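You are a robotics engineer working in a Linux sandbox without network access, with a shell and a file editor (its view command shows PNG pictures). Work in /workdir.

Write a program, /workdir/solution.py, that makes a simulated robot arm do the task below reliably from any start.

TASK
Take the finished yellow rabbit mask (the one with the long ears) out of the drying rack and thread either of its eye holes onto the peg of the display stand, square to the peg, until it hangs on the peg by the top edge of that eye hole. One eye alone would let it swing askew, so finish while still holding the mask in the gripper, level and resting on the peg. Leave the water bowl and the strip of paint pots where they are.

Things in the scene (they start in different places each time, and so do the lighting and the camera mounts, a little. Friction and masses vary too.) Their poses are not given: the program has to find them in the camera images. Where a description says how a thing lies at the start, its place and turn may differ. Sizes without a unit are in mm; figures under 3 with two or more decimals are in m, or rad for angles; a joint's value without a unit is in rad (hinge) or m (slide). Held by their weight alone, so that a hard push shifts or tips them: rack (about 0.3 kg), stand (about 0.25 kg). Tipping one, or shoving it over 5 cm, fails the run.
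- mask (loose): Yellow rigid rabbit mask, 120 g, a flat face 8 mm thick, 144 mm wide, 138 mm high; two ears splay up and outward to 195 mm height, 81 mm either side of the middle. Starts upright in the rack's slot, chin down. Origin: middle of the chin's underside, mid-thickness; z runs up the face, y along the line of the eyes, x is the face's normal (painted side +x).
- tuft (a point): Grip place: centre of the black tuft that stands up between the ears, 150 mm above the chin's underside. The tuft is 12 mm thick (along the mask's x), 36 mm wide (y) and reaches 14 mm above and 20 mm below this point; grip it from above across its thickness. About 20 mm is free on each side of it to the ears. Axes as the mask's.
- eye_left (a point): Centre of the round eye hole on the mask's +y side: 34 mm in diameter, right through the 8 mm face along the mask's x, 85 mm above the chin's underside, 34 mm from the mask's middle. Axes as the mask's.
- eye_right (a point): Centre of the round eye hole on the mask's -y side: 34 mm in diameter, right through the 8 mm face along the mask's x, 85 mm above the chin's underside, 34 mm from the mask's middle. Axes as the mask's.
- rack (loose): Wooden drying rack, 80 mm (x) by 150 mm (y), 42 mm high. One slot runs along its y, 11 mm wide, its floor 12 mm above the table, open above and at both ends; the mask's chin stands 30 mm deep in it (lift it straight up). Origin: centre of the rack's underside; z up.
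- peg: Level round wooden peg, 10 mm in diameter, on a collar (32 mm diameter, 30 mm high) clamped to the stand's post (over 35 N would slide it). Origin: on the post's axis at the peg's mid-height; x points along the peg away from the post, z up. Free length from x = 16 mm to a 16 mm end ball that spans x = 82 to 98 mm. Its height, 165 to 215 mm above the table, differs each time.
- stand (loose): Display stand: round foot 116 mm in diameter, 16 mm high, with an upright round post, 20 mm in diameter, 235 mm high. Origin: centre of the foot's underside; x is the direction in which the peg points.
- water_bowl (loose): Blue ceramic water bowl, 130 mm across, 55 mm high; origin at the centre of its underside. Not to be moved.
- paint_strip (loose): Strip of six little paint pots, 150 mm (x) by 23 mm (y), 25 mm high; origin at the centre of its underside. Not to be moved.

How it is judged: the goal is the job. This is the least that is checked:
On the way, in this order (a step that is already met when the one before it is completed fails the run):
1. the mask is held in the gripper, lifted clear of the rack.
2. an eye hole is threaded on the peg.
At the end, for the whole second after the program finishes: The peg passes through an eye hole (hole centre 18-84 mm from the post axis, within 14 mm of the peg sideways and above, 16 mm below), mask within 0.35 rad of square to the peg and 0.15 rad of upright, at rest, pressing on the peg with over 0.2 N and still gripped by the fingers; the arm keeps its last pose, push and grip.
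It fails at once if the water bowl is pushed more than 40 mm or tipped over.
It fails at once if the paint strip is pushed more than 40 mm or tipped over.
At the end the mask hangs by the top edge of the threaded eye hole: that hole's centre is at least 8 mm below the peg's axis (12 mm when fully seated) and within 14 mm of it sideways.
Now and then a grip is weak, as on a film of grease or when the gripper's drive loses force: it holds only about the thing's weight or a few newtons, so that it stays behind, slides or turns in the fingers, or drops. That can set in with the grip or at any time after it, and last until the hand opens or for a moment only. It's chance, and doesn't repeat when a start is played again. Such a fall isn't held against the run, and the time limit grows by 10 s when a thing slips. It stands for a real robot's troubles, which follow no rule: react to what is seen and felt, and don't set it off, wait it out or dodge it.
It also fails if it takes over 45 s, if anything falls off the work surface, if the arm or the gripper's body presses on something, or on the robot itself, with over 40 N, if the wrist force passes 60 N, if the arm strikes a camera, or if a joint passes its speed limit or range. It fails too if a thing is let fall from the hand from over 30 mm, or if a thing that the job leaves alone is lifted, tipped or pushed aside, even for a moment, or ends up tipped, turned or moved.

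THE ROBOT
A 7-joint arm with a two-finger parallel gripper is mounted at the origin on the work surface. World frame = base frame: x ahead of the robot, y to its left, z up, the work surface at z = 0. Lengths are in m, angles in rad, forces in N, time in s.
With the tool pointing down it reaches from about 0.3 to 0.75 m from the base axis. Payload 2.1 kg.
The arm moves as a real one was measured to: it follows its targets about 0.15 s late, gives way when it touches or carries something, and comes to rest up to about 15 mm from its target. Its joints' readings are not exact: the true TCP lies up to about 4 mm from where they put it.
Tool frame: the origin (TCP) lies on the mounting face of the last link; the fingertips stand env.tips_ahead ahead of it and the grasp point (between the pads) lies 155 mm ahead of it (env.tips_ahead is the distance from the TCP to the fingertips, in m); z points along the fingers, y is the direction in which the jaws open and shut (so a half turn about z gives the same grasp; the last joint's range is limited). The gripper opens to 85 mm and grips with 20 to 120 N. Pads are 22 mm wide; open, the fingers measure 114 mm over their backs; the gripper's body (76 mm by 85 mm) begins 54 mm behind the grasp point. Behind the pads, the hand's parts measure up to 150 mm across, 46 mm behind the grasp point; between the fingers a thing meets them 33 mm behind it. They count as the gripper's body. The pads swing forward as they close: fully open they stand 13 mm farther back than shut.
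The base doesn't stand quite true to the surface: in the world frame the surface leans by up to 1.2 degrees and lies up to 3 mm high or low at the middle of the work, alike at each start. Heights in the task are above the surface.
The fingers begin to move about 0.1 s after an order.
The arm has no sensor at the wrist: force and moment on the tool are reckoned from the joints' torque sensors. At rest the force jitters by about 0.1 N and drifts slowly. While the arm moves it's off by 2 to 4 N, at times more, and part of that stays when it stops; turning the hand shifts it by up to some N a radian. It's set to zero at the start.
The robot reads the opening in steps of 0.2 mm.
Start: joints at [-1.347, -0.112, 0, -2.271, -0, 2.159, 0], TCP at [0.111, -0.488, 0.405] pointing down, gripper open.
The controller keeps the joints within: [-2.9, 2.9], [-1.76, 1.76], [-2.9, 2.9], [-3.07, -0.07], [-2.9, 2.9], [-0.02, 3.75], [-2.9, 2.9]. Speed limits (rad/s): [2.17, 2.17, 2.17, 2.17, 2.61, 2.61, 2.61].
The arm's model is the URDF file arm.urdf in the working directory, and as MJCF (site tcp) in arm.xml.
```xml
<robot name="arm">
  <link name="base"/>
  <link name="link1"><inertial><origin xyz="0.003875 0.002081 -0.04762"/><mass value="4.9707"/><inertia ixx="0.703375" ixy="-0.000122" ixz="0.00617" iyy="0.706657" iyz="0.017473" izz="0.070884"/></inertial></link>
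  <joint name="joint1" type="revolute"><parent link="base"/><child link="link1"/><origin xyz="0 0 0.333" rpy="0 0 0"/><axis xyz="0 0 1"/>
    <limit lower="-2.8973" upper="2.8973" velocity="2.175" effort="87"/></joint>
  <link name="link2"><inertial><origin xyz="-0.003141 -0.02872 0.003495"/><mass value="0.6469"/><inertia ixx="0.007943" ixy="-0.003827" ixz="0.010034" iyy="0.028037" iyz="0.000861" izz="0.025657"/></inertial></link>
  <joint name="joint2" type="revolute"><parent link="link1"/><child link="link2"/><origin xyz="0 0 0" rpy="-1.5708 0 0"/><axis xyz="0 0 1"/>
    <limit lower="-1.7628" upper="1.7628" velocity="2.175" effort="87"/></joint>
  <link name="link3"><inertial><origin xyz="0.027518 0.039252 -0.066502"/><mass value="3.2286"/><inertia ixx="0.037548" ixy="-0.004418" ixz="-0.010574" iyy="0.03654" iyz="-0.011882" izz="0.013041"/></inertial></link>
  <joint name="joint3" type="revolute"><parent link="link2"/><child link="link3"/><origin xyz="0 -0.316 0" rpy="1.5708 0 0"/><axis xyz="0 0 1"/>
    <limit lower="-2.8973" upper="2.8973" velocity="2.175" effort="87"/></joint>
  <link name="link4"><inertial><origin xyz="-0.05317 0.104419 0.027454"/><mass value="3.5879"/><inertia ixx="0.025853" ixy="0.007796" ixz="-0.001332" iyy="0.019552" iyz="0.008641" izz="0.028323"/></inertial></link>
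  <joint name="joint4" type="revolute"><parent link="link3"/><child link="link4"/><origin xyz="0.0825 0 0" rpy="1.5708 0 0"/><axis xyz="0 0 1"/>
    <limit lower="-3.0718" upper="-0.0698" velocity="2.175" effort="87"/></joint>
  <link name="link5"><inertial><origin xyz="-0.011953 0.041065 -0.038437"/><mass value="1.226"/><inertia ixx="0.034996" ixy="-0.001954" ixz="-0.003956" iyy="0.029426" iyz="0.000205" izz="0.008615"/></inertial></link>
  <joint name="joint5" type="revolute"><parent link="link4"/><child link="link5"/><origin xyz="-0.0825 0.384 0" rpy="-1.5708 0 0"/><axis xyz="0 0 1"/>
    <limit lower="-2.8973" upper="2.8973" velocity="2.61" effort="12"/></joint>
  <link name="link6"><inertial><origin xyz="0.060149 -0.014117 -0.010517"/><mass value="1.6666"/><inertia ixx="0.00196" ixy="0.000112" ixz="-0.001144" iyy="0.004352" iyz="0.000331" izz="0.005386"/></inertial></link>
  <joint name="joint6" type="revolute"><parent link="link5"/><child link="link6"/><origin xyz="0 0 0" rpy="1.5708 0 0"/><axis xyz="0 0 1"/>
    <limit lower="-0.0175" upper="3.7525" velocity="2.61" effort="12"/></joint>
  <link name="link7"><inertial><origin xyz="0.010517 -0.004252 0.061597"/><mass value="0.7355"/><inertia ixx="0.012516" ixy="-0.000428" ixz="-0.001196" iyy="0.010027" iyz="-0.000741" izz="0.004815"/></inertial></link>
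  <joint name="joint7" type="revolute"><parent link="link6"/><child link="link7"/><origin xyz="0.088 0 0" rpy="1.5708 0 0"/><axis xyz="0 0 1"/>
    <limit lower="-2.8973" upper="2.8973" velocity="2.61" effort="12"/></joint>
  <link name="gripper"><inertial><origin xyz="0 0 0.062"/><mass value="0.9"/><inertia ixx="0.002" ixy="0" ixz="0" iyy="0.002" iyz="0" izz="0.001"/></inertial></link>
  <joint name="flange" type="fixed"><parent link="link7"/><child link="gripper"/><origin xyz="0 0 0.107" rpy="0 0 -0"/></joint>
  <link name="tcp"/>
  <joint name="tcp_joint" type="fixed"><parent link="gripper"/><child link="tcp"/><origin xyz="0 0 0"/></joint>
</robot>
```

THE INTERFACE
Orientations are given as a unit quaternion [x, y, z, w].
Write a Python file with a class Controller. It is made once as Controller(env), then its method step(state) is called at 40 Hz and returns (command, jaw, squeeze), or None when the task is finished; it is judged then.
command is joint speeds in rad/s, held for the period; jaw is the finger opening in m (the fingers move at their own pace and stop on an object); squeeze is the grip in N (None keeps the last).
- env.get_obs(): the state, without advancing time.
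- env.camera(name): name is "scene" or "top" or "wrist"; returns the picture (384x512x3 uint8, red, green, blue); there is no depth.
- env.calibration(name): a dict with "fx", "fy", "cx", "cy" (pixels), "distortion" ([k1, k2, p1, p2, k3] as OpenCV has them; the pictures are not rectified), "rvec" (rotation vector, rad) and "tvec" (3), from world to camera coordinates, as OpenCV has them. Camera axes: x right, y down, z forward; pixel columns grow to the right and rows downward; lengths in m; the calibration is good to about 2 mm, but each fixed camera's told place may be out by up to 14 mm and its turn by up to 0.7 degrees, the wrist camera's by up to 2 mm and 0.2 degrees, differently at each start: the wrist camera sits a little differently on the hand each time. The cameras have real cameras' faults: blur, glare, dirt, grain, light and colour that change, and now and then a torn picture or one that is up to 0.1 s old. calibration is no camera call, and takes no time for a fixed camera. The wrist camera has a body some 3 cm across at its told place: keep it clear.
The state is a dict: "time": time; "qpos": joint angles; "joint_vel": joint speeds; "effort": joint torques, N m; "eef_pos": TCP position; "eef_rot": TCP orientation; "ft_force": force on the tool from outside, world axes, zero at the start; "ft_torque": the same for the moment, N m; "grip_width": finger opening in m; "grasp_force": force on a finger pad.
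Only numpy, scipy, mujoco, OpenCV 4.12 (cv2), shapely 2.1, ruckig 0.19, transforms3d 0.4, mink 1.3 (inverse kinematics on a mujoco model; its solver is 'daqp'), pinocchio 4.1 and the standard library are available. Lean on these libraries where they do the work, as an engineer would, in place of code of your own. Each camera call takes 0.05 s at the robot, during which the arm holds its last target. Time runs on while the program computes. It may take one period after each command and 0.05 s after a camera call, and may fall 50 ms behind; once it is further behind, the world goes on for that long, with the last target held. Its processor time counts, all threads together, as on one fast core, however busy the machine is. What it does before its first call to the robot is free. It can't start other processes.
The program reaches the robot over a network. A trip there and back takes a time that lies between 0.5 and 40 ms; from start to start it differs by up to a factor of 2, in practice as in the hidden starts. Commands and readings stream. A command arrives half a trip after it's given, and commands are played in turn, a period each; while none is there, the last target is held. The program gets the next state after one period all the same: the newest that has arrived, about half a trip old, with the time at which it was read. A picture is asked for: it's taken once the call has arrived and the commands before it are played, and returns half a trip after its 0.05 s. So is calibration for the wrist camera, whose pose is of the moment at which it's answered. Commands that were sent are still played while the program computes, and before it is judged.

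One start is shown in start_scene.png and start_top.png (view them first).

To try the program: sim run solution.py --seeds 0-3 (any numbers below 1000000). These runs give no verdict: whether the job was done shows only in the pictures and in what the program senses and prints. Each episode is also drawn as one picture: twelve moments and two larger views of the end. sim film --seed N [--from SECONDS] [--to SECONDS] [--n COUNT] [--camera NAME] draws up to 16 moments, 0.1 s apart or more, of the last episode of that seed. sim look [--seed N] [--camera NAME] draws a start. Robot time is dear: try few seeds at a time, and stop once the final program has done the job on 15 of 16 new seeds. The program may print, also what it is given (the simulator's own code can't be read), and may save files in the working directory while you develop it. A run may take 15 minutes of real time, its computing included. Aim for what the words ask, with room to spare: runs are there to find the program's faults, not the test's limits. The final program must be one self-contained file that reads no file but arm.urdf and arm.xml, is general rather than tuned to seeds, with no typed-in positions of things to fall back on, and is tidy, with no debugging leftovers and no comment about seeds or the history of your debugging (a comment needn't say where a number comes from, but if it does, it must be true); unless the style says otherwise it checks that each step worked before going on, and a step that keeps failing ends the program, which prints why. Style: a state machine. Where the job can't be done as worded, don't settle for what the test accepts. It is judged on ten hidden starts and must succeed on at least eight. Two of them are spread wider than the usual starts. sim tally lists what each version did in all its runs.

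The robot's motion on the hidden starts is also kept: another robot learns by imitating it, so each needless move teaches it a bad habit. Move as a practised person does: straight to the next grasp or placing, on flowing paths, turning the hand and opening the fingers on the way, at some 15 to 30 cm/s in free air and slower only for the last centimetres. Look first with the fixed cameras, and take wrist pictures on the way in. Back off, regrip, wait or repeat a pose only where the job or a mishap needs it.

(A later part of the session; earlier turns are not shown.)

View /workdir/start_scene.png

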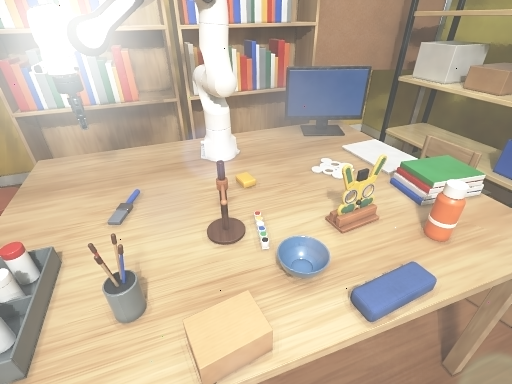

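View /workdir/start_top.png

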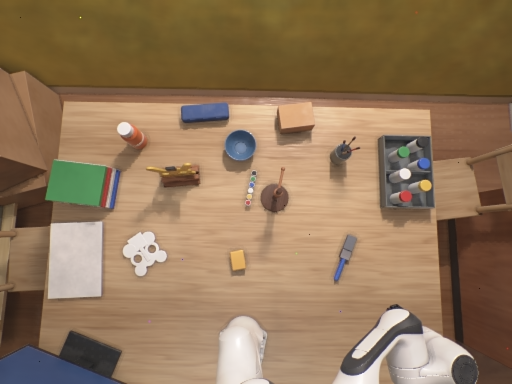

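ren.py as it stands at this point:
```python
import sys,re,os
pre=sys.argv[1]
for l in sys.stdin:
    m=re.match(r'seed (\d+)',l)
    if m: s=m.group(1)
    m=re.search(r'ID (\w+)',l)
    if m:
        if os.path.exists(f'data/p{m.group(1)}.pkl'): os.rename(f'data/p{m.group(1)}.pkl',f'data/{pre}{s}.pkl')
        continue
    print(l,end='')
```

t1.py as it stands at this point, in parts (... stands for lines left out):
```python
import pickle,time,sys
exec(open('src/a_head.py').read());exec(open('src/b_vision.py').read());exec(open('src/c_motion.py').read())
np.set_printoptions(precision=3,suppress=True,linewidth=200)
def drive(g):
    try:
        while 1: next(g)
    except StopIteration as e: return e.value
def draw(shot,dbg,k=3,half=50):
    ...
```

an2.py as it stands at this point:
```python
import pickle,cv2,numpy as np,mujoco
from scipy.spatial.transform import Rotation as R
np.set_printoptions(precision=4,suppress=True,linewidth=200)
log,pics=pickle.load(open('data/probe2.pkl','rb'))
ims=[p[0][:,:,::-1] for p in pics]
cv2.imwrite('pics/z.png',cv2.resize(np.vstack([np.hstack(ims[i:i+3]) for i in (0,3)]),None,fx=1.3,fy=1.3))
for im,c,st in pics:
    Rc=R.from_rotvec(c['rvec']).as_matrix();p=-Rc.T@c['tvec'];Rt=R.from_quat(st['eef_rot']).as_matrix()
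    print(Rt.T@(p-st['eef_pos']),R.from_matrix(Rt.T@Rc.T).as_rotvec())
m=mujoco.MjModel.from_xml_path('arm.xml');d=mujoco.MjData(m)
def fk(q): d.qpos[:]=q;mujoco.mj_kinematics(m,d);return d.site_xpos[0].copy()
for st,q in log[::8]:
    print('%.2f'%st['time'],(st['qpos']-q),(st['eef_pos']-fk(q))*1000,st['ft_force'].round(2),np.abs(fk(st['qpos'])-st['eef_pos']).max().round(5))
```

```bash
cd /workdir; cat > src/d_task.py <<'E'
# ---------------------------------------------------------------- the task

class Controller:
    """A state machine: each state is a generator that yields once a period and returns the next."""
    FAST, SQUEEZE = 0.28, 80.0
    HOVER_Z = POST_TOP + 45 * MM
    BEFORE_PEG, ON_PEG = PEG_TIP + 24 * MM, 50 * MM

    def __init__(self, env):
        self.arm = Arm()
        self.env = env
        self.trail = deque(maxlen=24)
        self.jaw = 0.085
        self.name, self.running = "look", self.look()
        self.path = None

    def step(self, state):
        self.sense(state)
        if self.path is None:
            self.arm.start(state["qpos"])
            self.path = Path(unpose(self.hand))
        while True:
            try:
                next(self.running)
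                break
            except StopIteration as end:
                if end.value is None:
                    return None
                self.name, self.running = end.value.__name__, end.value()
        self.path.advance()
        return self.arm.command(pose(*self.path.now()), self.state), self.jaw, self.SQUEEZE

    def sense(self, state):
        self.state = state
        self.hand = self.arm.hand(state["qpos"])
        if not self.trail or state["time"] > self.trail[-1][0]:
            self.trail.append((state["time"], state["qpos"]))

    def shoot(self, camera):
        picture = self.env.camera(camera)
        self.sense(self.env.get_obs())
        times, joints = map(np.array, zip(*self.trail))
        then, earlier = (self.arm.hand([np.interp(times[-1] - ago, times, q) for q in joints.T])
                         for ago in (0.05, 0.15))
        return Shot(camera, picture, then, earlier, self.state["grip_width"])

    def learn(self, shot, names, enough=0.5, slack=None):
        self.world.prepare(shot)
        share, x, P = yield from self.world.fit(shot, names, slack)
        if share >= enough:
            self.world.x, self.world.P = x, P
        return share >= enough

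    def wait(self, left=0.0):
        while self.path.time_left() > left:
            yield

    def pause(self, seconds):
        for _ in range(round(seconds / DT)):
            yield

    def as_goal(self, hand):
        goal = unpose(hand @ inverse(pose(*self.world.x[World.ARM])))
        goal[5] = wrap(goal[5] - self.turn) + self.turn
        return goal

    def grasp_goal(self, above=0.0):
        x, y, z, _, _, yaw = self.world.x[World.MASK]
        return self.as_goal(pose(x, y, z + above, yaw=yaw + self.turn))

    def peg_goal(self, along, beside=0.0, below=0.0):
        world = self.world
        hole = apply(world.frame("peg", world.x, self.hand), [along, -self.side * beside, -below])
        mask = pose(*hole, yaw=world.x[World.STAND][5]) @ pose(0, -self.side * EYE_Y, EYE_DROP)
        return self.as_goal(mask @ inverse(pose(*world.x[World.MASK])))

    def look(self):
        cameras = {name: Camera(self.env.calibration(name)) for name in World.CAMERA}
        self.world = world = World(cameras, self.hand)
        scene, top = self.shoot("scene"), self.shoot("top")
        matchers = [Matcher(cameras[shot.camera], shot.picture) for shot in (scene, top)]
        _, tuft, yaw = find_mask(*matchers)
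        _, foot = find_stand(*matchers)
        world.reset(World.MASK, [*tuft, 0, 0, yaw], [0.015, 0.015, 0.004, 0.012, 0.02, 0.05])
        world.reset(World.STAND, [*foot, 0, 0, 0], [0.015, 0.015, 0.004, 0.012, 0.012, 0])
        world.reset(World.PEG, 0.19, 0)
        for shot in top, scene:
            list(self.learn(shot, ["stand"]))
        world.reset(slice(11, 13), find_peg(world, (top, scene)), [0.08, 0.015])
        for shot in top, scene:
            list(self.learn(shot, ["peg"]))
        list(self.learn(scene, ["mask"], 0.3))
        self.side = -np.sign(apply(inverse(pose(*world.x[World.STAND])), tuft)[1])
        self.turn = 0.0 if self.side > 0 else np.pi
        yield
        return self.reach

    def reach(self):
        hover = self.grasp_goal()
        hover[2] = self.HOVER_Z
        rise = self.path.goal.copy()
        rise[2] = hover[2]
        self.path.to(rise, 0.05)
        self.path.to(hover, self.FAST)
        yield from self.wait(0.3)
        self.path.to(self.grasp_goal(0.02), 0.12)
        yield from self.pause(0.2)
        yield from self.learn(self.shoot("wrist"), ["mask"])
        self.path.to(self.grasp_goal(0.02), 0.06)
        yield from self.pause(0.25)
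        yield from self.learn(self.shoot("wrist"), ["mask"])
        self.jaw = 0.04
        self.path.to(self.grasp_goal(0.02), 0.06)
        yield from self.wait(0.25)
        self.path.to(self.grasp_goal(), 0.06)
        yield from self.wait()
        return self.grip

    def grip(self):
        self.jaw = 0.0
        self.arm.correcting = False
        yield from self.pause(0.6)
        self.world.take(self.hand, self.turn)
        yield from self.learn(self.shoot("wrist"), ["mask"])
        return self.lift

    def lift(self):
        self.arm.correcting = True
        self.arm.load += 1.2
        up = self.path.goal.copy()
        up[2] = self.peg_goal(0.14)[2]
        self.path.to(up, 0.15)
        yield from self.wait()
        yield from self.learn(self.shoot("wrist"), ["mask"])
        yield from self.learn(self.shoot("scene"), ["mask"])
        self.path.to(self.peg_goal(0.14, 0.08), 0.25)
        yield from self.wait(0.45)
        self.path.to(self.peg_goal(self.BEFORE_PEG), 0.1)
        yield from self.pause(0.5)
        yield from self.learn(self.shoot("wrist"), ["stand", "peg"])
        yield from self.learn(self.shoot("scene"), ["mask"])
        self.path.to(self.peg_goal(self.BEFORE_PEG), 0.05)
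        yield from self.wait()
        yield from self.learn(self.shoot("wrist"), ["stand", "peg"])
        yield from self.learn(self.shoot("scene"), ["mask"])
        self.path.to(self.peg_goal(self.BEFORE_PEG), 0.03)
        yield from self.wait(0.1)
        return self.thread

    def thread(self):
        self.path.to(self.peg_goal(self.ON_PEG), 0.05)
        yield from self.pause(0.8)
        yield from self.learn(self.shoot("wrist"), ["stand", "peg"])
        yield from self.wait()
        yield from self.learn(self.shoot("wrist"), ["stand", "peg"])
        return self.seat

    def seat(self):
        self.arm.correcting = False
        self.path.to(self.peg_goal(self.ON_PEG, below=SEAT_DROP + 6 * MM), 0.012)
        yield from self.wait()
        yield from self.pause(1.2)
        yield from self.learn(self.shoot("wrist"), ["stand", "peg"])
        yield from self.learn(self.shoot("scene"), ["mask"])
E
python - <<'E'
s=open('src/b_vision.py').read()
s=s.rstrip()+'''

    def take(self, hand, turn):
        """The fingers have shut on the tuft: from now on the mask's pose is kept in the hand frame."""
        def in_hand(x):
            x = x.copy()
            place = unpose(inverse(self.true_hand(x, hand)) @ pose(*x[self.MASK]))
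            x[self.MASK] = 0, *place[1:4], 0, turn
            return x

        self.x, slopes = derivative(in_hand, self.x)
        self.P = slopes @ self.P @ slopes.T
        self.loosen(self.MASK, [0.0007, 0.001, 0.001, 0.01, 0.01, 0.01])
        self.held = True


'''
open('src/b_vision.py','w').write(s)
E
cat > src/dev.py <<'E'


import pickle,os,time,copy
_C=Controller
_fit=World.fit
FITS=[]
def fit(self,shot,names,*a,**k):
    pre=(self.x.copy(),self.P.copy(),self.held);self.debug=None
    r=yield from _fit(self,shot,names,*a,**k)
    FITS.append(dict(shot=dict(vars(shot)),names=names,a=a,k=k,pre=pre,r=r,debug=self.debug,t=CT[0].state['time'],state=CT[0].name))
    return r
World.fit=fit
CT=[]
class Controller(_C):
    def __init__(s,env):
        super().__init__(env);s.log=[];CT[:]=[s];s.id=os.urandom(4).hex();s.ln=None
    def dump(s):
        w=s.world
        pickle.dump(dict(log=s.log,fits=FITS,cams={n:vars(c) for n,c in w.cameras.items()},mount=w.mount,x=w.x,side=getattr(s,'side',1)),open(f'data/p{s.id}.pkl','wb'));print('ID',s.id)
    def step(s,st):
        t=time.process_time()
        try: r=super().step(st)
        except BaseException:
            s.dump();raise
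        s.log.append(dict(st=st,name=s.name,ref=s.path.now(),hand=s.arm.hand(st['qpos']),cmd=None if r is None else r[0],jaw=s.jaw,cpu=time.process_time()-t,x=s.world.x.copy()))
        if r is None: s.dump()
        return r
E
cat > build.sh <<'E'
cat src/a_head.py src/b_vision.py src/c_motion.py src/d_task.py > solution.py; cat solution.py src/dev.py > dev.py
E
cat > view.py <<'E'
import pickle,sys
exec(open('solution.py').read())
from t1 import draw
np.set_printoptions(precision=1,suppress=True,linewidth=220)
def show(tag):
    d=pickle.load(open(f'data/{tag}.pkl','rb'));tiles=[]
    for i,f in enumerate(d['fits']):
        sh=Shot(**f['shot']);x=f['r'][1];P=f['r'][2]
        print('%2d %5.2f %-6s %-5s %-12s %.2f'%(i,f['t'],f['state'],sh.camera,'+'.join(f['names']),f['r'][0]),x[:6]*1000,x[6:13]*1000,x[31:34]*1000,'age %.2f bl %.2f v %.0f'%(x[37],x[38],1e4*np.linalg.norm((sh.hand-sh.earlier)[:3,3])))
        if f['state']!='look':
            dbg=f['debug'] or (np.array([[256,192.]]),[0])
            if sh.camera=='wrist': im=draw(sh,dbg,1,None)
            else: im=np.pad(draw(sh,dbg,3,64),((0,0),(64,64),(0,0)))
            cv2.putText(im,str(i),(5,20),0,.7,(255,0,255),2);tiles.append(im)
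    while len(tiles)%4: tiles.append(tiles[0]*0)
    cv2.imwrite('pics/z.png',np.vstack([np.hstack(tiles[i:i+4]) for i in range(0,len(tiles),4)]))
    if len(sys.argv)>2:
        a,b,k=map(float,sys.argv[2:5])
        for l in [l for l in d['log'] if a<l['st']['time']<b][::int(k)]:
            s=l['st'];h=unpose(l['hand']);e=h-l['ref'];e[5]=wrap(e[5]);print('%.3f %-6s'%(s['time'],l['name']),h[:3]*1000,e*1000,s['ft_force'],'w %.1f F %.0f cpu %.0f'%(s['grip_width']*1000,s['grasp_force'],l['cpu']*1000))
show(sys.argv[1])
E
sh build.sh; sim run dev.py --seeds 2-3 | python ren.py r; python view.py r2 0 40 4
```

View /workdir/pics/z.png

```text
seed 2: ran (17.92 s, 0.29 s of it while the program computed)
  peaks (forces smoothed over 0.04 s; joint_speed as a share of its limit): {'wrist_N': 11.96, 'joint_speed': 0.71}
  printed:
seed 3: ran (15.93 s, 0.3 s of it while the program computed)
  peaks (forces smoothed over 0.04 s; joint_speed as a share of its limit): {'wrist_N': 5.99, 'joint_speed': 0.3}
  printed:
seed 2 drawn, picture: /workdir/pics/film_27_2.png
seed 3 drawn, picture: /workdir/pics/film_27_3.png
2 run
 0  0.17 look   top   stand        1.00 [ 505.   278.9  162.     0.     0.  -200. ] [ 609.6 -154.4   -0.     1.7    1.3    0.   190. ] [0. 0. 0.] age 0.00 bl 0.00 v 0
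 1  0.17 look   scene stand        0.99 [ 505.   278.9  162.     0.     0.  -200. ] [ 604.  -151.7   -1.4    6.7    3.5 -411.6  195. ] [0. 0. 0.] age 0.00 bl 0.00 v 0
 2  0.17 look   top   peg          0.97 [ 505.   278.9  162.     0.     0.  -200. ] [ 604.1 -151.6   -1.3    6.5    3.8 -373.8  198.3] [0. 0. 0.] age 0.00 bl 0.00 v 0
 3  0.17 look   scene peg          0.90 [ 505.   278.9  162.     0.     0.  -200. ] [ 603.3 -151.3   -1.5    7.6    2.2 -366.2  199.3] [0. 0. 0.] age 0.00 bl 0.00 v 0
 4  0.17 look   scene mask         0.80 [ 495.8  280.   162.5    2.     0.4 -213.9] [ 604.7 -151.6   -1.9    7.1    1.9 -366.5  199.3] [0. 0. 0.] age 0.00 bl 0.00 v 0
 5  4.20 reach  wrist mask         0.73 [ 498.3  275.6  161.7   -3.     4.9 -253.6] [ 605.6 -155.3   -2.5    5.1    2.1 -366.7  199.3] [ 0.8 -1.3  1.1] age 0.00 bl 0.00 v 75
 6  4.65 reach  wrist mask         0.67 [ 497.9  274.6  162.6   -4.6    4.9 -257.8] [ 604.7 -156.    -2.2    5.     2.2 -366.4  199.3] [ 0.8 -1.6  0.1] age 0.00 bl 0.36 v 131
 7  6.20 grip   wrist mask         0.42 [  -0.3    0.7    0.1   -2.3   -2.6 3146.7] [ 605.1 -156.    -2.4    5.2    2.2 -366.4  199.3] [ 0.6 -1.6  0.7] age 0.00 bl -0.05 v 0
 8  7.41 lift   wrist mask         0.44 [  -0.2    0.8    1.    -1.9    1.9 3135. ] [ 604.9 -155.9   -2.2    5.2    2.2 -366.4  199.3] [ 0.6 -1.6  0.2] age -0.00 bl -0.18 v 36
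 9  7.62 lift   scene mask         0.80 [  -0.     1.2    0.8    3.4    0.3 3142.3] [ 604.9 -156.3   -2.1    4.9    2.1 -366.5  199.3] [ 0.9 -2.   0.2] age 0.00 bl 0.00 v 6
10 10.22 lift   wrist stand+peg    0.60 [   0.     1.     3.     8.4   -0.5 3142.2] [ 597.9 -155.3   -3.5    1.7    3.2 -365.3  199.8] [-1.8 -4.1 -0.5] age 0.00 bl 0.00 v 440
11 10.42 lift   scene mask         0.84 [   0.1    0.9    3.1    4.1   -4.4 3142.5] [ 597.7 -155.7   -3.7    1.7    2.8 -364.9  199.8] [-1.4 -3.8 -0.7] age 0.00 bl 0.00 v 205
12 11.05 lift   wrist stand+peg    0.59 [   0.1    0.9    3.8    4.7   -4.5 3142.5] [ 598.1 -155.8   -3.4    1.3    2.9 -366.5  200.2] [-1.1 -3.2 -1.7] age 0.00 bl 0.00 v 43
13 11.26 lift   scene mask         0.90 [   0.1    0.9    3.5    3.    -5.7 3141.8] [ 598.1 -156.    -3.5    1.2    2.8 -366.5  200.2] [-1.1 -3.1 -1.9] age 0.00 bl 0.00 v 7
14 12.41 thread wrist stand+peg    0.65 [   0.1    0.9    3.3    3.    -5.3 3141.8] [ 597.9 -155.9   -3.9    1.1    2.9 -366.3  200.8] [-0.9 -3.1 -1.5] age 0.00 bl 0.00 v 54
15 13.33 thread wrist stand+peg    0.78 [   0.1    0.9    3.1    3.3   -5.  3141.6] [ 598.  -156.1   -4.     0.7    2.  -366.1  200.9] [-0.5 -3.5 -0.8] age 0.00 bl 0.00 v 39
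16 16.39 seat   wrist stand+peg    0.77 [   0.1    0.9    2.9    3.4   -4.9 3141.5] [ 598.2 -156.1   -4.2    0.5    1.4 -366.5  201.1] [ 0.6 -3.3 -0.3] age 0.00 bl 0.00 v 0
17 16.60 seat   scene mask         0.80 [   0.1    1.     2.7    2.8   -4.9 3141.5] [ 598.2 -156.3   -4.2    0.4    1.3 -366.2  201.1] [ 0.6 -3.2 -0.4] age -0.00 bl 0.16 v 0
0.492 reach  [ 111.  -487.6  249.1] [-0. -0. -0.  0.  0. -0.] [ 0.  -0.2  0. ] w 85.3 F 0 cpu 0
0.592 reach  [ 111.  -487.6  249.1] [-0.7 -1.5 -1.6  0.   0.  -5.1] [ 0.1 -0.2 -0.1] w 85.3 F 0 cpu 0
0.692 reach  [ 111.  -487.6  249.2] [ -4.1  -8.3  -6.1  -0.3  -0.1 -29.1] [-0.   0.1 -0.8] w 85.0 F 0 cpu 0
0.792 reach  [ 112.9 -486.1  252.3] [ -9.3 -20.7  -8.   -4.1  -0.9 -64.9] [-0.8 -2.3 -0.6] w 85.0 F 0 cpu 1
0.892 reach  [ 119.2 -475.1  258. ] [-13.3 -30.5  -7.3  -3.8  -0.9 -94.5] [-1.  -2.2  0.1] w 85.0 F 0 cpu 0
0.992 reach  [ 129.9 -454.3  263.7] [ -15.   -34.3   -6.6   -2.4   -0.2 -109.6] [-0.1 -2.5  0.5] w 85.0 F 0 cpu 0
1.092 reach  [ 143.  -427.2  269. ] [ -14.5  -32.2   -6.4   -2.     0.8 -106.8] [-0.5 -1.3  1.4] w 85.0 F 0 cpu 0
1.192 reach  [ 155.6 -399.4  274.1] [ -14.4  -29.4   -5.3   -3.2    0.9 -101.2] [-0.  -0.9  1.4] w 85.0 F 0 cpu 0
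1.292 reach  [ 167.1 -373.7  278.9] [-15.4 -28.7  -1.1  -4.7   0.5 -99.1] [0.4 0.5 0.5] w 85.0 F 0 cpu 0
1.392 reach  [ 178.7 -349.   280.8] [-16.3 -29.1   0.8  -5.5   0.2 -98.5] [0.9 0.5 0.6] w 85.0 F 0 cpu 0
1.492 reach  [ 191.  -324.3  279.3] [-16.6 -29.4  -0.7  -4.9   0.4 -98.3] [ 0.3 -0.8 -1. ] w 85.0 F 0 cpu 1
1.592 reach  [ 203.9 -299.4  278.4] [-16.2 -29.6  -1.6  -3.5  -0.  -98.5] [-0.  -0.7  0.1] w 85.0 F 0 cpu 1
1.692 reach  [ 217.  -274.4  278.7] [-15.7 -29.6  -1.3  -2.7  -1.  -98.8] [-1.2 -0.3 -0.2] w 85.0 F 0 cpu 1
1.792 reach  [ 229.7 -249.2  279.4] [-15.5 -29.4  -0.6  -2.6  -1.9 -99.1] [-1.  -0.1 -1. ] w 85.0 F 0 cpu 1
1.892 reach  [ 242.2 -223.9  279.9] [-15.6 -29.2  -0.1  -3.   -2.4 -99.3] [-0.   0.4 -0.5] w 85.0 F 0 cpu 0
1.992 reach  [ 254.5 -198.8  280.1] [-15.8 -29.1   0.1  -3.8  -2.8 -99.6] [ 0.4  1.1 -0.2] w 85.0 F 0 cpu 0
2.092 reach  [ 266.9 -173.7  280.2] [-16.  -29.    0.2  -4.3  -3.5 -99.9] [-0.9 -0.4 -0.7] w 85.0 F 0 cpu 1
2.192 reach  [ 279.4 -148.7  280.2] [ -16.   -29.     0.2   -4.4   -4.4 -100.1] [-1.   0.2  1.1] w 85.0 F 0 cpu 0
2.292 reach  [ 291.4 -123.4  280. ] [-16.6 -28.7   0.   -3.8  -4.1 -99.7] [-1.1  1.6  0.6] w 85.0 F 0 cpu 0
2.392 reach  [302.6 -97.8 279.7] [ -17.9  -28.2   -0.3   -2.1   -0.9 -100. ] [0.2 0.4 0.2] w 85.0 F 0 cpu 1
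2.492 reach  [315.7 -72.7 280. ] [ -17.4  -28.2    0.    -1.8   -0.9 -101.8] [-0.4  1.1 -1.9] w 85.0 F 0 cpu 0
2.592 reach  [329.3 -47.7 280.1] [ -16.3  -28.1    0.1   -1.5   -1.1 -101.6] [-0.8  1.3 -0.4] w 85.0 F 0 cpu 2
2.692 reach  [342.5 -22.5 279.7] [ -15.6  -28.    -0.3   -1.1   -0.4 -100.7] [-0.5  0.4  1.4] w 85.0 F 0 cpu 0
2.792 reach  [355.5   2.8 279.4] [ -15.3  -27.7   -0.6   -0.7    0.3 -100.2] [0.2 1.2 0.7] w 85.0 F 0 cpu 0
2.892 reach  [368.1  28.1 279.2] [-15.1 -27.4  -0.8  -0.3   0.6 -99.8] [-1.4  1.5 -1.6] w 85.0 F 0 cpu 0
2.992 reach  [380.6  53.5 279.2] [-15.2 -27.1  -0.8   0.1   0.3 -99.6] [-0.1  0.7 -1.2] w 85.0 F 0 cpu 0
3.092 reach  [393.   78.7 279.3] [-15.4 -26.9  -0.7   0.7  -0.  -99.4] [-0.9  0.3 -0.4] w 85.0 F 0 cpu 0
3.192 reach  [405.3 103.9 279.4] [-15.6 -26.8  -0.6   1.5  -0.3 -99.4] [-1.1  0.5  0.3] w 85.0 F 0 cpu 0
3.292 reach  [417.7 128.9 279.5] [-15.8 -26.7  -0.5   2.3  -0.4 -99.4] [-0.3  0.6  0.3] w 85.0 F 0 cpu 0
3.392 reach  [430.  153.9 279.5] [-15.9 -26.8  -0.5   3.1  -0.2 -99.5] [ 0.5  0.7 -0.2] w 85.0 F 0 cpu 0
3.492 reach  [442.6 179.  279.5] [-15.9 -26.8  -0.5   3.9  -0.2 -99.5] [-1.6 -0.3  0.7] w 85.0 F 0 cpu 0
3.592 reach  [455.7 204.3 279.3] [-15.4 -26.4  -0.7   5.7  -2.5 -99. ] [-0.3  0.   1.6] w 85.0 F 0 cpu 1
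3.692 reach  [468.5 229.5 278.9] [-13.7 -23.4  -1.1   6.8  -3.9 -89. ] [-1.5  0.7  0.2] w 85.0 F 0 cpu 0
3.792 reach  [480.4 253.4 278.7] [ -9.7 -15.3  -1.3   6.4  -3.1 -60.7] [-2.   1.6  1.1] w 85.0 F 0 cpu 0
3.892 reach  [490.  271.8 278.6] [ -4.4  -5.6   0.2   5.2  -1.5 -27. ] [-1.4  2.5  0.6] w 85.0 F 0 cpu 1
3.992 reach  [495.8 281.5 278.3] [0.1 1.5 7.2 4.1 0.3 0.3] [-1.3  2.2  1. ] w 85.0 F 0 cpu 11
4.175 reach  [495.8 281.3 269. ] [ 0.   1.3  9.5 -2.5 11.2  8.5] [-1.9  0.1  0.6] w 85.0 F 0 cpu 8
4.275 reach  [495.7 280.5 262.1] [-0.3  1.  14.6 -1.6  9.7 11.5] [-1.1  0.4  2.5] w 85.0 F 0 cpu 0
4.375 reach  [495.6 280.3 251.3] [-1.8  3.6 16.8  1.8  4.5 29.8] [-0.1  1.   2. ] w 85.0 F 0 cpu 0
4.550 reach  [497.4 276.7 227.9] [-1.2  2.3  6.   2.8  1.6 11.3] [-1.2  1.8  2.2] w 85.0 F 0 cpu 5
4.650 reach  [499.3 273.9 216.8] [ 0.6 -0.3  7.   1.8  1.8 -3.1] [-0.7  0.7  0.3] w 85.0 F 0 cpu 0
4.750 reach  [500.1 274.4 210.6] [ 1.6  0.9 11.9  2.8  0.  -2.7] [-0.6  1.5  1.3] w 85.0 F 0 cpu 2
4.850 reach  [499.1 275.3 203. ] [ 0.8  2.5 14.3  3.7 -1.1  1.6] [-0.3  1.8  1.1] w 76.1 F 0 cpu 1
4.950 reach  [497.7 274.3 193. ] [-0.5  1.4 12.5  3.1 -0.2  1.1] [-1.   0.9  0.8] w 62.3 F 0 cpu 0
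5.050 reach  [497.1 273.9 182.9] [-1.1  1.   8.8  2.7  0.5  1. ] [-1.5  1.5 -0.3] w 47.3 F 0 cpu 0
5.150 reach  [497.4 274.  174.9] [-0.9  1.1  6.9  2.5  0.9  0.9] [-1.2  0.8 -0.1] w 40.0 F 0 cpu 0
5.250 reach  [497.7 274.1 168.9] [-0.6  1.3  5.6  2.4  1.   0.9] [-1.7  0.9  0.5] w 40.0 F 0 cpu 0
5.350 reach  [497.8 274.2 163.5] [-0.5  1.3  1.   2.3  1.   0.9] [-2.5  1.2  0.6] w 40.0 F 0 cpu 0
5.450 grip   [497.8 274.2 160.8] [-0.5  1.3 -1.7  2.1  1.4  0.9] [-2.3  1.6  0.3] w 40.0 F 0 cpu 0
5.550 grip   [497.8 274.2 160.9] [-0.4  1.4 -1.6  2.2  1.3  0.9] [-2.8  1.3  0.9] w 37.5 F 0 cpu 1
5.650 grip   [497.8 274.2 160.9] [-0.4  1.4 -1.6  2.2  1.3  0.9] [-2.7  1.5  0.8] w 23.0 F 0 cpu 1
5.750 grip   [498.1 274.3 161.2] [-0.2  1.5 -1.3  2.6  0.6  0.9] [-2.5  1.7  1. ] w 11.0 F 78 cpu 1
5.850 grip   [498.1 274.4 161.3] [-0.2  1.5 -1.2  2.7  0.4  0.9] [-3.   1.1  0.6] w 11.0 F 78 cpu 0
5.950 grip   [498.1 274.4 161.3] [-0.2  1.5 -1.2  2.7  0.4  0.9] [-3.   1.6  0.3] w 11.0 F 78 cpu 0
6.125 grip   [498.1 274.4 161.3] [-0.2  1.5 -1.2  2.7  0.4  0.9] [-2.9  1.6  0.1] w 11.0 F 78 cpu 2
6.225 lift   [498.1 274.3 161.3] [-0.2  1.5 -1.3  2.7  0.4  0.9] [-2.9  1.6  0.3] w 11.0 F 78 cpu 0
6.325 lift   [498.1 274.4 161.3] [-0.2  1.5 -4.   2.7  0.4  0.9] [-2.6  1.4  0.4] w 11.0 F 78 cpu 2
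6.425 lift   [498.2 274.4 161.8] [ -0.    1.6 -12.9   3.   -0.2   0.9] [-2.9  1.3 -0.7] w 11.0 F 78 cpu 2
6.525 lift   [499.  274.8 167.5] [  0.7   2.  -21.4   4.7  -3.2   0.9] [-3.7  0.7 -2.8] w 11.0 F 78 cpu 0
6.625 lift   [499.3 275.  182.6] [  1.    2.2 -21.3   4.7  -3.1   1. ] [-3.3  1.7 -1.7] w 11.0 F 78 cpu 1
6.725 lift   [499.2 274.9 201.8] [  0.9   2.1 -17.2   5.2  -3.9   1. ] [-1.7  1.8 -1.7] w 11.0 F 78 cpu 1
6.825 lift   [498.5 274.4 218.7] [  0.2   1.6 -15.2   5.3  -4.    0.8] [-1.3  1.  -0.4] w 11.0 F 78 cpu 0
6.925 lift   [497.8 273.9 233.1] [ -0.5   1.1 -15.    4.7  -2.9   0.6] [-1.7  1.5 -1.6] w 11.0 F 78 cpu 1
7.025 lift   [497.7 273.8 246.7] [ -0.6   0.9 -10.8   4.2  -1.7   0.5] [-2.1  1.  -0.6] w 11.0 F 78 cpu 0
7.125 lift   [497.9 273.9 258.4] [-0.4  1.  -1.8  4.  -1.4  0.5] [-2.7  1.1  0.3] w 11.0 F 78 cpu 0
7.308 lift   [497.9 273.9 262.4] [-0.4  1.   2.2  3.4 -0.3  0.5] [-3.2  1.6 -0.2] w 11.0 F 78 cpu 2
7.408 lift   [497.8 273.8 261.6] [-0.4  1.   1.3  2.7  1.   0.5] [-3.4  2.1 -0.4] w 11.0 F 78 cpu 6
7.592 lift   [497.8 273.8 261.4] [-0.4  0.9  1.1  2.5  1.3  0.4] [-3.4  2.  -0.3] w 11.0 F 78 cpu 7
7.692 lift   [497.8 273.7 261.4] [-0.9  1.6  1.1  2.5  1.3  0.6] [-3.5  1.9 -0.5] w 11.0 F 78 cpu 0
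7.792 lift   [497.9 273.6 261.4] [-4.3  6.1  1.1  2.5  1.3  1.7] [-3.6  2.4 -0.8] w 11.0 F 78 cpu 1
7.892 lift   [499.3 271.  261.3] [-11.   14.3   1.    2.2   1.4   0.6] [-3.7  2.9 -0.7] w 11.0 F 78 cpu 0
7.992 lift   [505.2 261.3 260.9] [-17.7  21.6   0.5   1.9   1.7   1.6] [-3.9  2.4 -0.6] w 11.0 F 78 cpu 0
8.092 lift   [517.7 244.  260.7] [-19.9  24.1   0.3   2.4   0.1   2.7] [-3.3  3.   0.2] w 11.0 F 78 cpu 1
8.192 lift   [534.5 222.2 260.5] [-18.1  22.3   0.1   3.4  -3.3   3.2] [-2.2  1.3 -1.5] w 11.0 F 78 cpu 0
8.292 lift   [550.8 200.9 260.2] [-16.7  21.1  -0.3   3.5  -4.8   4.1] [-2.2  1.2 -1.6] w 11.0 F 78 cpu 0
8.392 lift   [565.5 181.8 260. ] [-16.9  22.   -0.5   3.   -4.6   5.5] [-1.8  1.1 -1.2] w 11.0 F 78 cpu 1
8.492 lift   [579.9 163.2 260.1] [-17.5  23.4  -0.4   2.5  -4.2   6.6] [-0.9  0.5 -1.6] w 11.0 F 78 cpu 0
8.592 lift   [594.6 143.5 260.4] [-17.7  23.8  -0.2   2.   -3.9   6.9] [-2.1  0.7 -2.4] w 11.0 F 78 cpu 0
8.692 lift   [609.5 122.9 260.6] [-17.8  23.3   0.    1.5  -3.7   6.8] [-2.5  0.6 -1.4] w 11.0 F 78 cpu 1
8.792 lift   [624.4 102.2 260.7] [-17.8  22.6   0.1   1.   -3.4   6.5] [-1.  -0.5 -1.9] w 11.0 F 78 cpu 0
8.892 lift   [639.3  81.7 260.6] [-17.8  22.2  -0.    0.5  -3.    6.3] [-0.8  1.3 -1.5] w 11.0 F 78 cpu 1
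8.992 lift   [654.1  61.6 260.6] [-17.9  22.1  -0.1   0.2  -2.7   6.2] [-1.4  1.8 -0.7] w 11.0 F 78 cpu 0
9.092 lift   [668.9  41.6 260.6] [-18.1  22.2  -0.2  -0.1  -2.4   6.2] [-2.2  2.  -0.9] w 11.0 F 78 cpu 0
9.192 lift   [683.7  21.6 260.6] [-18.2  22.2  -0.2  -0.4  -2.2   6.1] [-2.6 -0.  -1.5] w 11.0 F 78 cpu 0
9.292 lift   [698.4   1.5 260.6] [-18.4  22.2  -0.2  -0.5  -2.    6. ] [-2.   0.3 -1.8] w 11.0 F 78 cpu 2
9.392 lift   [713.1 -18.6 260.7] [-18.7  22.1  -0.2  -0.7  -1.7   5.9] [-2.6  1.  -1.5] w 11.0 F 78 cpu 1
9.492 lift   [727.7 -38.7 260.7] [-19.   22.   -0.2  -0.8  -1.4   5.9] [-2.9  0.4 -0.7] w 11.0 F 78 cpu 0
9.592 lift   [741.7 -58.7 260.1] [-18.3  21.3  -0.8  -0.7   0.6   5.3] [-1.7  1.1  2.3] w 11.0 F 78 cpu 0
9.692 lift   [745.3 -77.4 244.7] [-21.9  20.8 -16.2   3.8  42.8   3.3] [-1.1  0.8  4.7] w 11.0 F 78 cpu 1
9.792 lift   [744.1 -94.1 211.8] [-23.1  19.3 -49.1  12.1 100.    1.1] [-4.6  1.9 -9.3] w 11.0 F 78 cpu 0
9.892 lift   [ 764.  -112.6  217.5] [  0.9  11.  -43.4   6.2  46.9   0. ] [ 1.2 -0.5 -9. ] w 11.0 F 78 cpu 0
9.992 lift   [ 774.7 -127.2  261.4] [ 17.2   4.7   0.6  -5.2 -27.3  -2.2] [ 1.1 -0.8 -0.6] w 11.0 F 78 cpu 0
10.167 lift   [ 755.2 -137.2  286.9] [  3.2   3.1  26.1  -2.7 -17.4  -2.6] [-3.1  0.4  0.7] w 11.0 F 78 cpu 13
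10.342 lift   [ 748.  -143.7  255.5] [ 1.5  4.9 -5.3  2.3  9.7 -0.2] [-1.6  1.5 -4. ] w 11.0 F 78 cpu 3
10.442 lift   [ 746.9 -148.8  251.4] [ 6.1  8.1 -9.4  2.2  8.3 -0.2] [-0.9  0.9 -3.2] w 11.0 F 78 cpu 0
10.542 lift   [ 744.5 -154.6  255.6] [11.4 10.2 -4.5  2.3  3.8 -0.8] [-1.7  1.1 -1.9] w 11.0 F 78 cpu 0
10.642 lift   [ 739.2 -162.7  260.6] [13.9  6.6  1.6  3.5  1.  -2.2] [-0.6  1.  -1. ] w 11.0 F 78 cpu 0
10.742 lift   [ 730.2 -170.5  261.8] [ 8.  -0.6  3.4  4.1 -0.8 -2.4] [-1.2  0.3 -1.6] w 11.0 F 78 cpu 0
10.842 lift   [ 723.2 -172.8  261. ] [ 1.1 -2.8  2.8  3.9 -1.5 -1.5] [-2.8 -0.7 -1.8] w 11.0 F 78 cpu 13
11.025 lift   [ 723.2 -169.8  260.9] [ 1.2  0.1  2.6  4.8 -3.8  2.2] [-1.1 -0.3 -1.6] w 11.0 F 78 cpu 8
11.208 lift   [ 723.2 -169.5  260.8] [ 1.2  0.4  2.5  4.8 -3.7  2.6] [-1.1 -0.4 -1.6] w 11.0 F 78 cpu 14
11.308 lift   [ 723.1 -169.5  260.6] [ 0.9  0.4  2.   5.2 -3.1  2.8] [-1.2 -0.4 -1.3] w 11.0 F 78 cpu 0
11.408 thread [ 723.  -169.5  260.3] [-0.   0.4  0.6  6.7 -1.9  3.6] [-1.5 -0.4 -1.6] w 11.0 F 78 cpu 0
11.508 thread [ 723.  -169.6  260.4] [ 1.4 -0.2  0.7  5.8 -1.9  4. ] [-1.6 -0.5 -1.6] w 11.0 F 78 cpu 0
11.608 thread [ 723.  -169.6  260.5] [ 5.8 -1.9  0.7  4.5 -1.6  4.4] [-1.2 -0.3 -1.4] w 11.0 F 78 cpu 0
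11.708 thread [ 720.5 -168.6  259.7] [ 8.  -2.7 -0.1  5.   0.6  4.4] [-0.6 -1.3 -1.4] w 11.0 F 78 cpu 0
11.808 thread [ 716.  -166.4  259.3] [ 8.1 -2.3 -0.5  4.8 -0.1  3.9] [-0.1 -0.5 -0.9] w 11.0 F 78 cpu 0
11.908 thread [ 711.2 -164.1  260. ] [ 8.  -1.8  0.1  4.4 -1.5  3.5] [-0.5  0.1 -0.7] w 11.0 F 78 cpu 1
12.008 thread [ 706.3 -162.2  260.9] [ 7.7 -1.6  1.   4.1 -2.8  3. ] [-0.4 -0.1 -0.3] w 11.0 F 78 cpu 0
12.108 thread [ 701.2 -160.5  261.3] [ 7.3 -1.7  1.5  4.  -3.1  2.7] [-0.5  0.2 -1.3] w 11.0 F 78 cpu 0
12.208 thread [ 696.  -158.8  261.2] [ 6.8 -1.8  1.3  4.1 -2.7  2.5] [-0.6  0.2 -1.7] w 11.0 F 78 cpu 15
12.383 thread [ 687.5 -155.7  260.5] [ 3.  -0.5  0.6  4.2 -1.8  2.3] [-1.   0.5 -1.1] w 11.0 F 78 cpu 16
12.483 thread [ 684.2 -154.5  260.5] [ 4.3 -1.1  0.6  4.1 -2.3  2.2] [-0.6  0.2 -1.4] w 11.0 F 78 cpu 0
12.583 thread [ 680.7 -153.2  260.1] [ 5.5 -1.6  0.2  4.1 -2.1  2.1] [-0.8 -0.  -1.6] w 11.0 F 78 cpu 2
12.683 thread [ 676.7 -151.6  259.7] [ 6.1 -1.8 -0.2  4.2 -1.5  2. ] [-1.4 -0.2 -0.8] w 11.0 F 78 cpu 0
12.783 thread [ 672.4 -149.7  259.6] [ 6.5 -1.8 -0.4  4.4 -0.9  1.9] [-1.3  0.4 -1.3] w 11.0 F 78 cpu 1
12.883 thread [ 667.7 -147.8  259.7] [ 6.5 -1.6 -0.2  4.4 -0.5  1.8] [-1.9  0.3 -0.9] w 11.0 F 78 cpu 0
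12.983 thread [ 662.9 -145.9  259.9] [ 5.8 -1.3 -0.1  4.5 -0.3  1.7] [-1.9  0.1 -1.1] w 11.0 F 78 cpu 1
13.083 thread [ 658.  -144.1  260. ] [ 2.2 -0.   0.   4.5 -0.1  1.7] [-1.5  0.3 -1.5] w 11.0 F 78 cpu 0
13.258 thread [ 654.6 -143.   260.3] [-1.2  1.1  0.3  4.4 -0.3  1.9] [-2.3  0.2 -1.1] w 11.0 F 78 cpu 0
13.358 seat   [ 654.6 -143.   260.3] [-1.2  1.1  0.4  4.4 -0.3  1.9] [-2.2  0.1 -1.1] w 11.0 F 78 cpu 0
13.458 seat   [ 654.6 -143.   260.3] [-1.2  1.1  1.5  4.3 -0.3  1.9] [-2.3 -0.1 -1.1] w 11.0 F 78 cpu 1
13.558 seat   [ 654.6 -143.   260.2] [-1.3  1.2  2.6  4.4 -0.2  1.9] [-2.4 -0.  -0.9] w 11.0 F 78 cpu 0
13.658 seat   [ 654.4 -143.   259.5] [-1.4  1.2  3.1  4.4 -0.1  2. ] [-1.8  0.5 -0.9] w 11.0 F 78 cpu 0
13.758 seat   [ 654.4 -143.   258.2] [-1.5  1.3  3.   4.2 -0.9  2. ] [-1.7  0.2 -1.4] w 11.0 F 78 cpu 0
13.858 seat   [ 654.3 -143.   256.8] [-1.5  1.3  2.8  4.2 -1.3  2. ] [-1.4 -0.1 -1.4] w 11.0 F 78 cpu 0
13.958 seat   [ 654.3 -143.   255.5] [-1.5  1.4  2.7  4.1 -1.5  2.1] [-1.4  0.5 -1.6] w 11.0 F 78 cpu 0
14.058 seat   [ 654.3 -143.   254.3] [-1.5  1.4  2.8  4.1 -1.6  2.1] [-1.5  0.2 -1.8] w 11.0 F 78 cpu 0
14.158 seat   [ 654.4 -143.   253.2] [-1.5  1.4  2.8  4.1 -1.6  2.1] [-1.   0.4 -1.5] w 11.0 F 78 cpu 1
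14.258 seat   [ 654.4 -143.   252. ] [-1.5  1.5  2.8  4.1 -1.6  2.1] [-1.   0.5 -1.7] w 11.0 F 78 cpu 1
14.358 seat   [ 654.4 -143.   250.8] [-1.5  1.5  2.8  4.1 -1.6  2.2] [-1.3  0.7 -1.5] w 11.0 F 78 cpu 0
14.458 seat   [ 654.4 -143.   249.6] [-1.4  1.5  2.8  4.1 -1.6  2.2] [-1.1  1.1 -1.6] w 11.0 F 78 cpu 0
14.558 seat   [ 654.4 -143.   248.3] [-1.4  1.6  2.8  4.1 -1.6  2.2] [-1.1  0.9 -1.5] w 11.0 F 78 cpu 0
14.658 seat   [ 654.6 -143.   247.5] [-1.3  1.6  3.1  4.  -2.   2.2] [-1.   1.8  0.8] w 11.0 F 79 cpu 2
14.758 seat   [ 654.6 -143.   247.5] [-1.2  1.6  4.3  4.  -2.2  2.3] [-1.3  1.4  0.7] w 11.0 F 79 cpu 0
14.858 seat   [ 654.7 -143.   247.4] [-1.2  1.6  5.4  3.9 -2.5  2.3] [-1.6  1.5  1.8] w 11.0 F 79 cpu 2
14.958 seat   [ 654.9 -143.1  247.3] [-1.   1.6  5.8  3.7 -3.5  2.3] [-1.5  1.5  2.7] w 11.0 F 79 cpu 0
15.058 seat   [ 655.1 -143.1  247.3] [-0.8  1.5  5.8  3.5 -4.3  2.3] [-1.7  1.7  3. ] w 11.0 F 79 cpu 0
15.158 seat   [ 655.1 -143.1  247.3] [-0.8  1.5  5.8  3.5 -4.3  2.3] [-1.9  1.9  3.2] w 11.0 F 79 cpu 1
15.258 seat   [ 655.1 -143.1  247.3] [-0.8  1.5  5.8  3.5 -4.3  2.3] [-1.8  1.8  3. ] w 11.0 F 79 cpu 1
15.358 seat   [ 655.1 -143.1  247.3] [-0.8  1.5  5.8  3.5 -4.3  2.3] [-1.7  1.8  3.1] w 11.0 F 79 cpu 0
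15.458 seat   [ 655.1 -143.1  247.3] [-0.8  1.5  5.8  3.5 -4.3  2.3] [-1.7  1.9  3. ] w 11.0 F 79 cpu 2
15.558 seat   [ 655.1 -143.1  247.3] [-0.8  1.5  5.8  3.5 -4.3  2.3] [-2.   1.7  3.1] w 11.0 F 79 cpu 0
15.658 seat   [ 655.1 -143.1  247.3] [-0.8  1.5  5.8  3.5 -4.3  2.3] [-1.8  1.7  3.1] w 11.0 F 79 cpu 0
15.758 seat   [ 655.1 -143.1  247.3] [-0.8  1.5  5.8  3.5 -4.3  2.3] [-1.7  1.9  3.2] w 11.0 F 79 cpu 1
15.858 seat   [ 655.1 -143.1  247.3] [-0.8  1.5  5.8  3.5 -4.3  2.3] [-1.9  1.9  3.2] w 11.0 F 79 cpu 0
15.958 seat   [ 655.1 -143.1  247.3] [-0.8  1.5  5.8  3.5 -4.3  2.3] [-1.8  2.   3.3] w 11.0 F 79 cpu 0
16.058 seat   [ 655.1 -143.1  247.3] [-0.8  1.5  5.8  3.5 -4.3  2.3] [-1.8  1.9  3.3] w 11.0 F 79 cpu 0
16.158 seat   [ 655.1 -143.1  247.3] [-0.8  1.5  5.8  3.5 -4.3  2.3] [-1.8  2.   3.3] w 11.0 F 79 cpu 0
16.342 seat   [ 655.1 -143.1  247.3] [-0.8  1.5  5.8  3.5 -4.3  2.3] [-1.9  1.7  3.2] w 11.0 F 79 cpu 11
16.525 seat   [ 655.1 -143.1  247.3] [-0.8  1.5  5.8  3.5 -4.3  2.3] [-1.7  1.9  3.3] w 11.0 F 79 cpu 1
```

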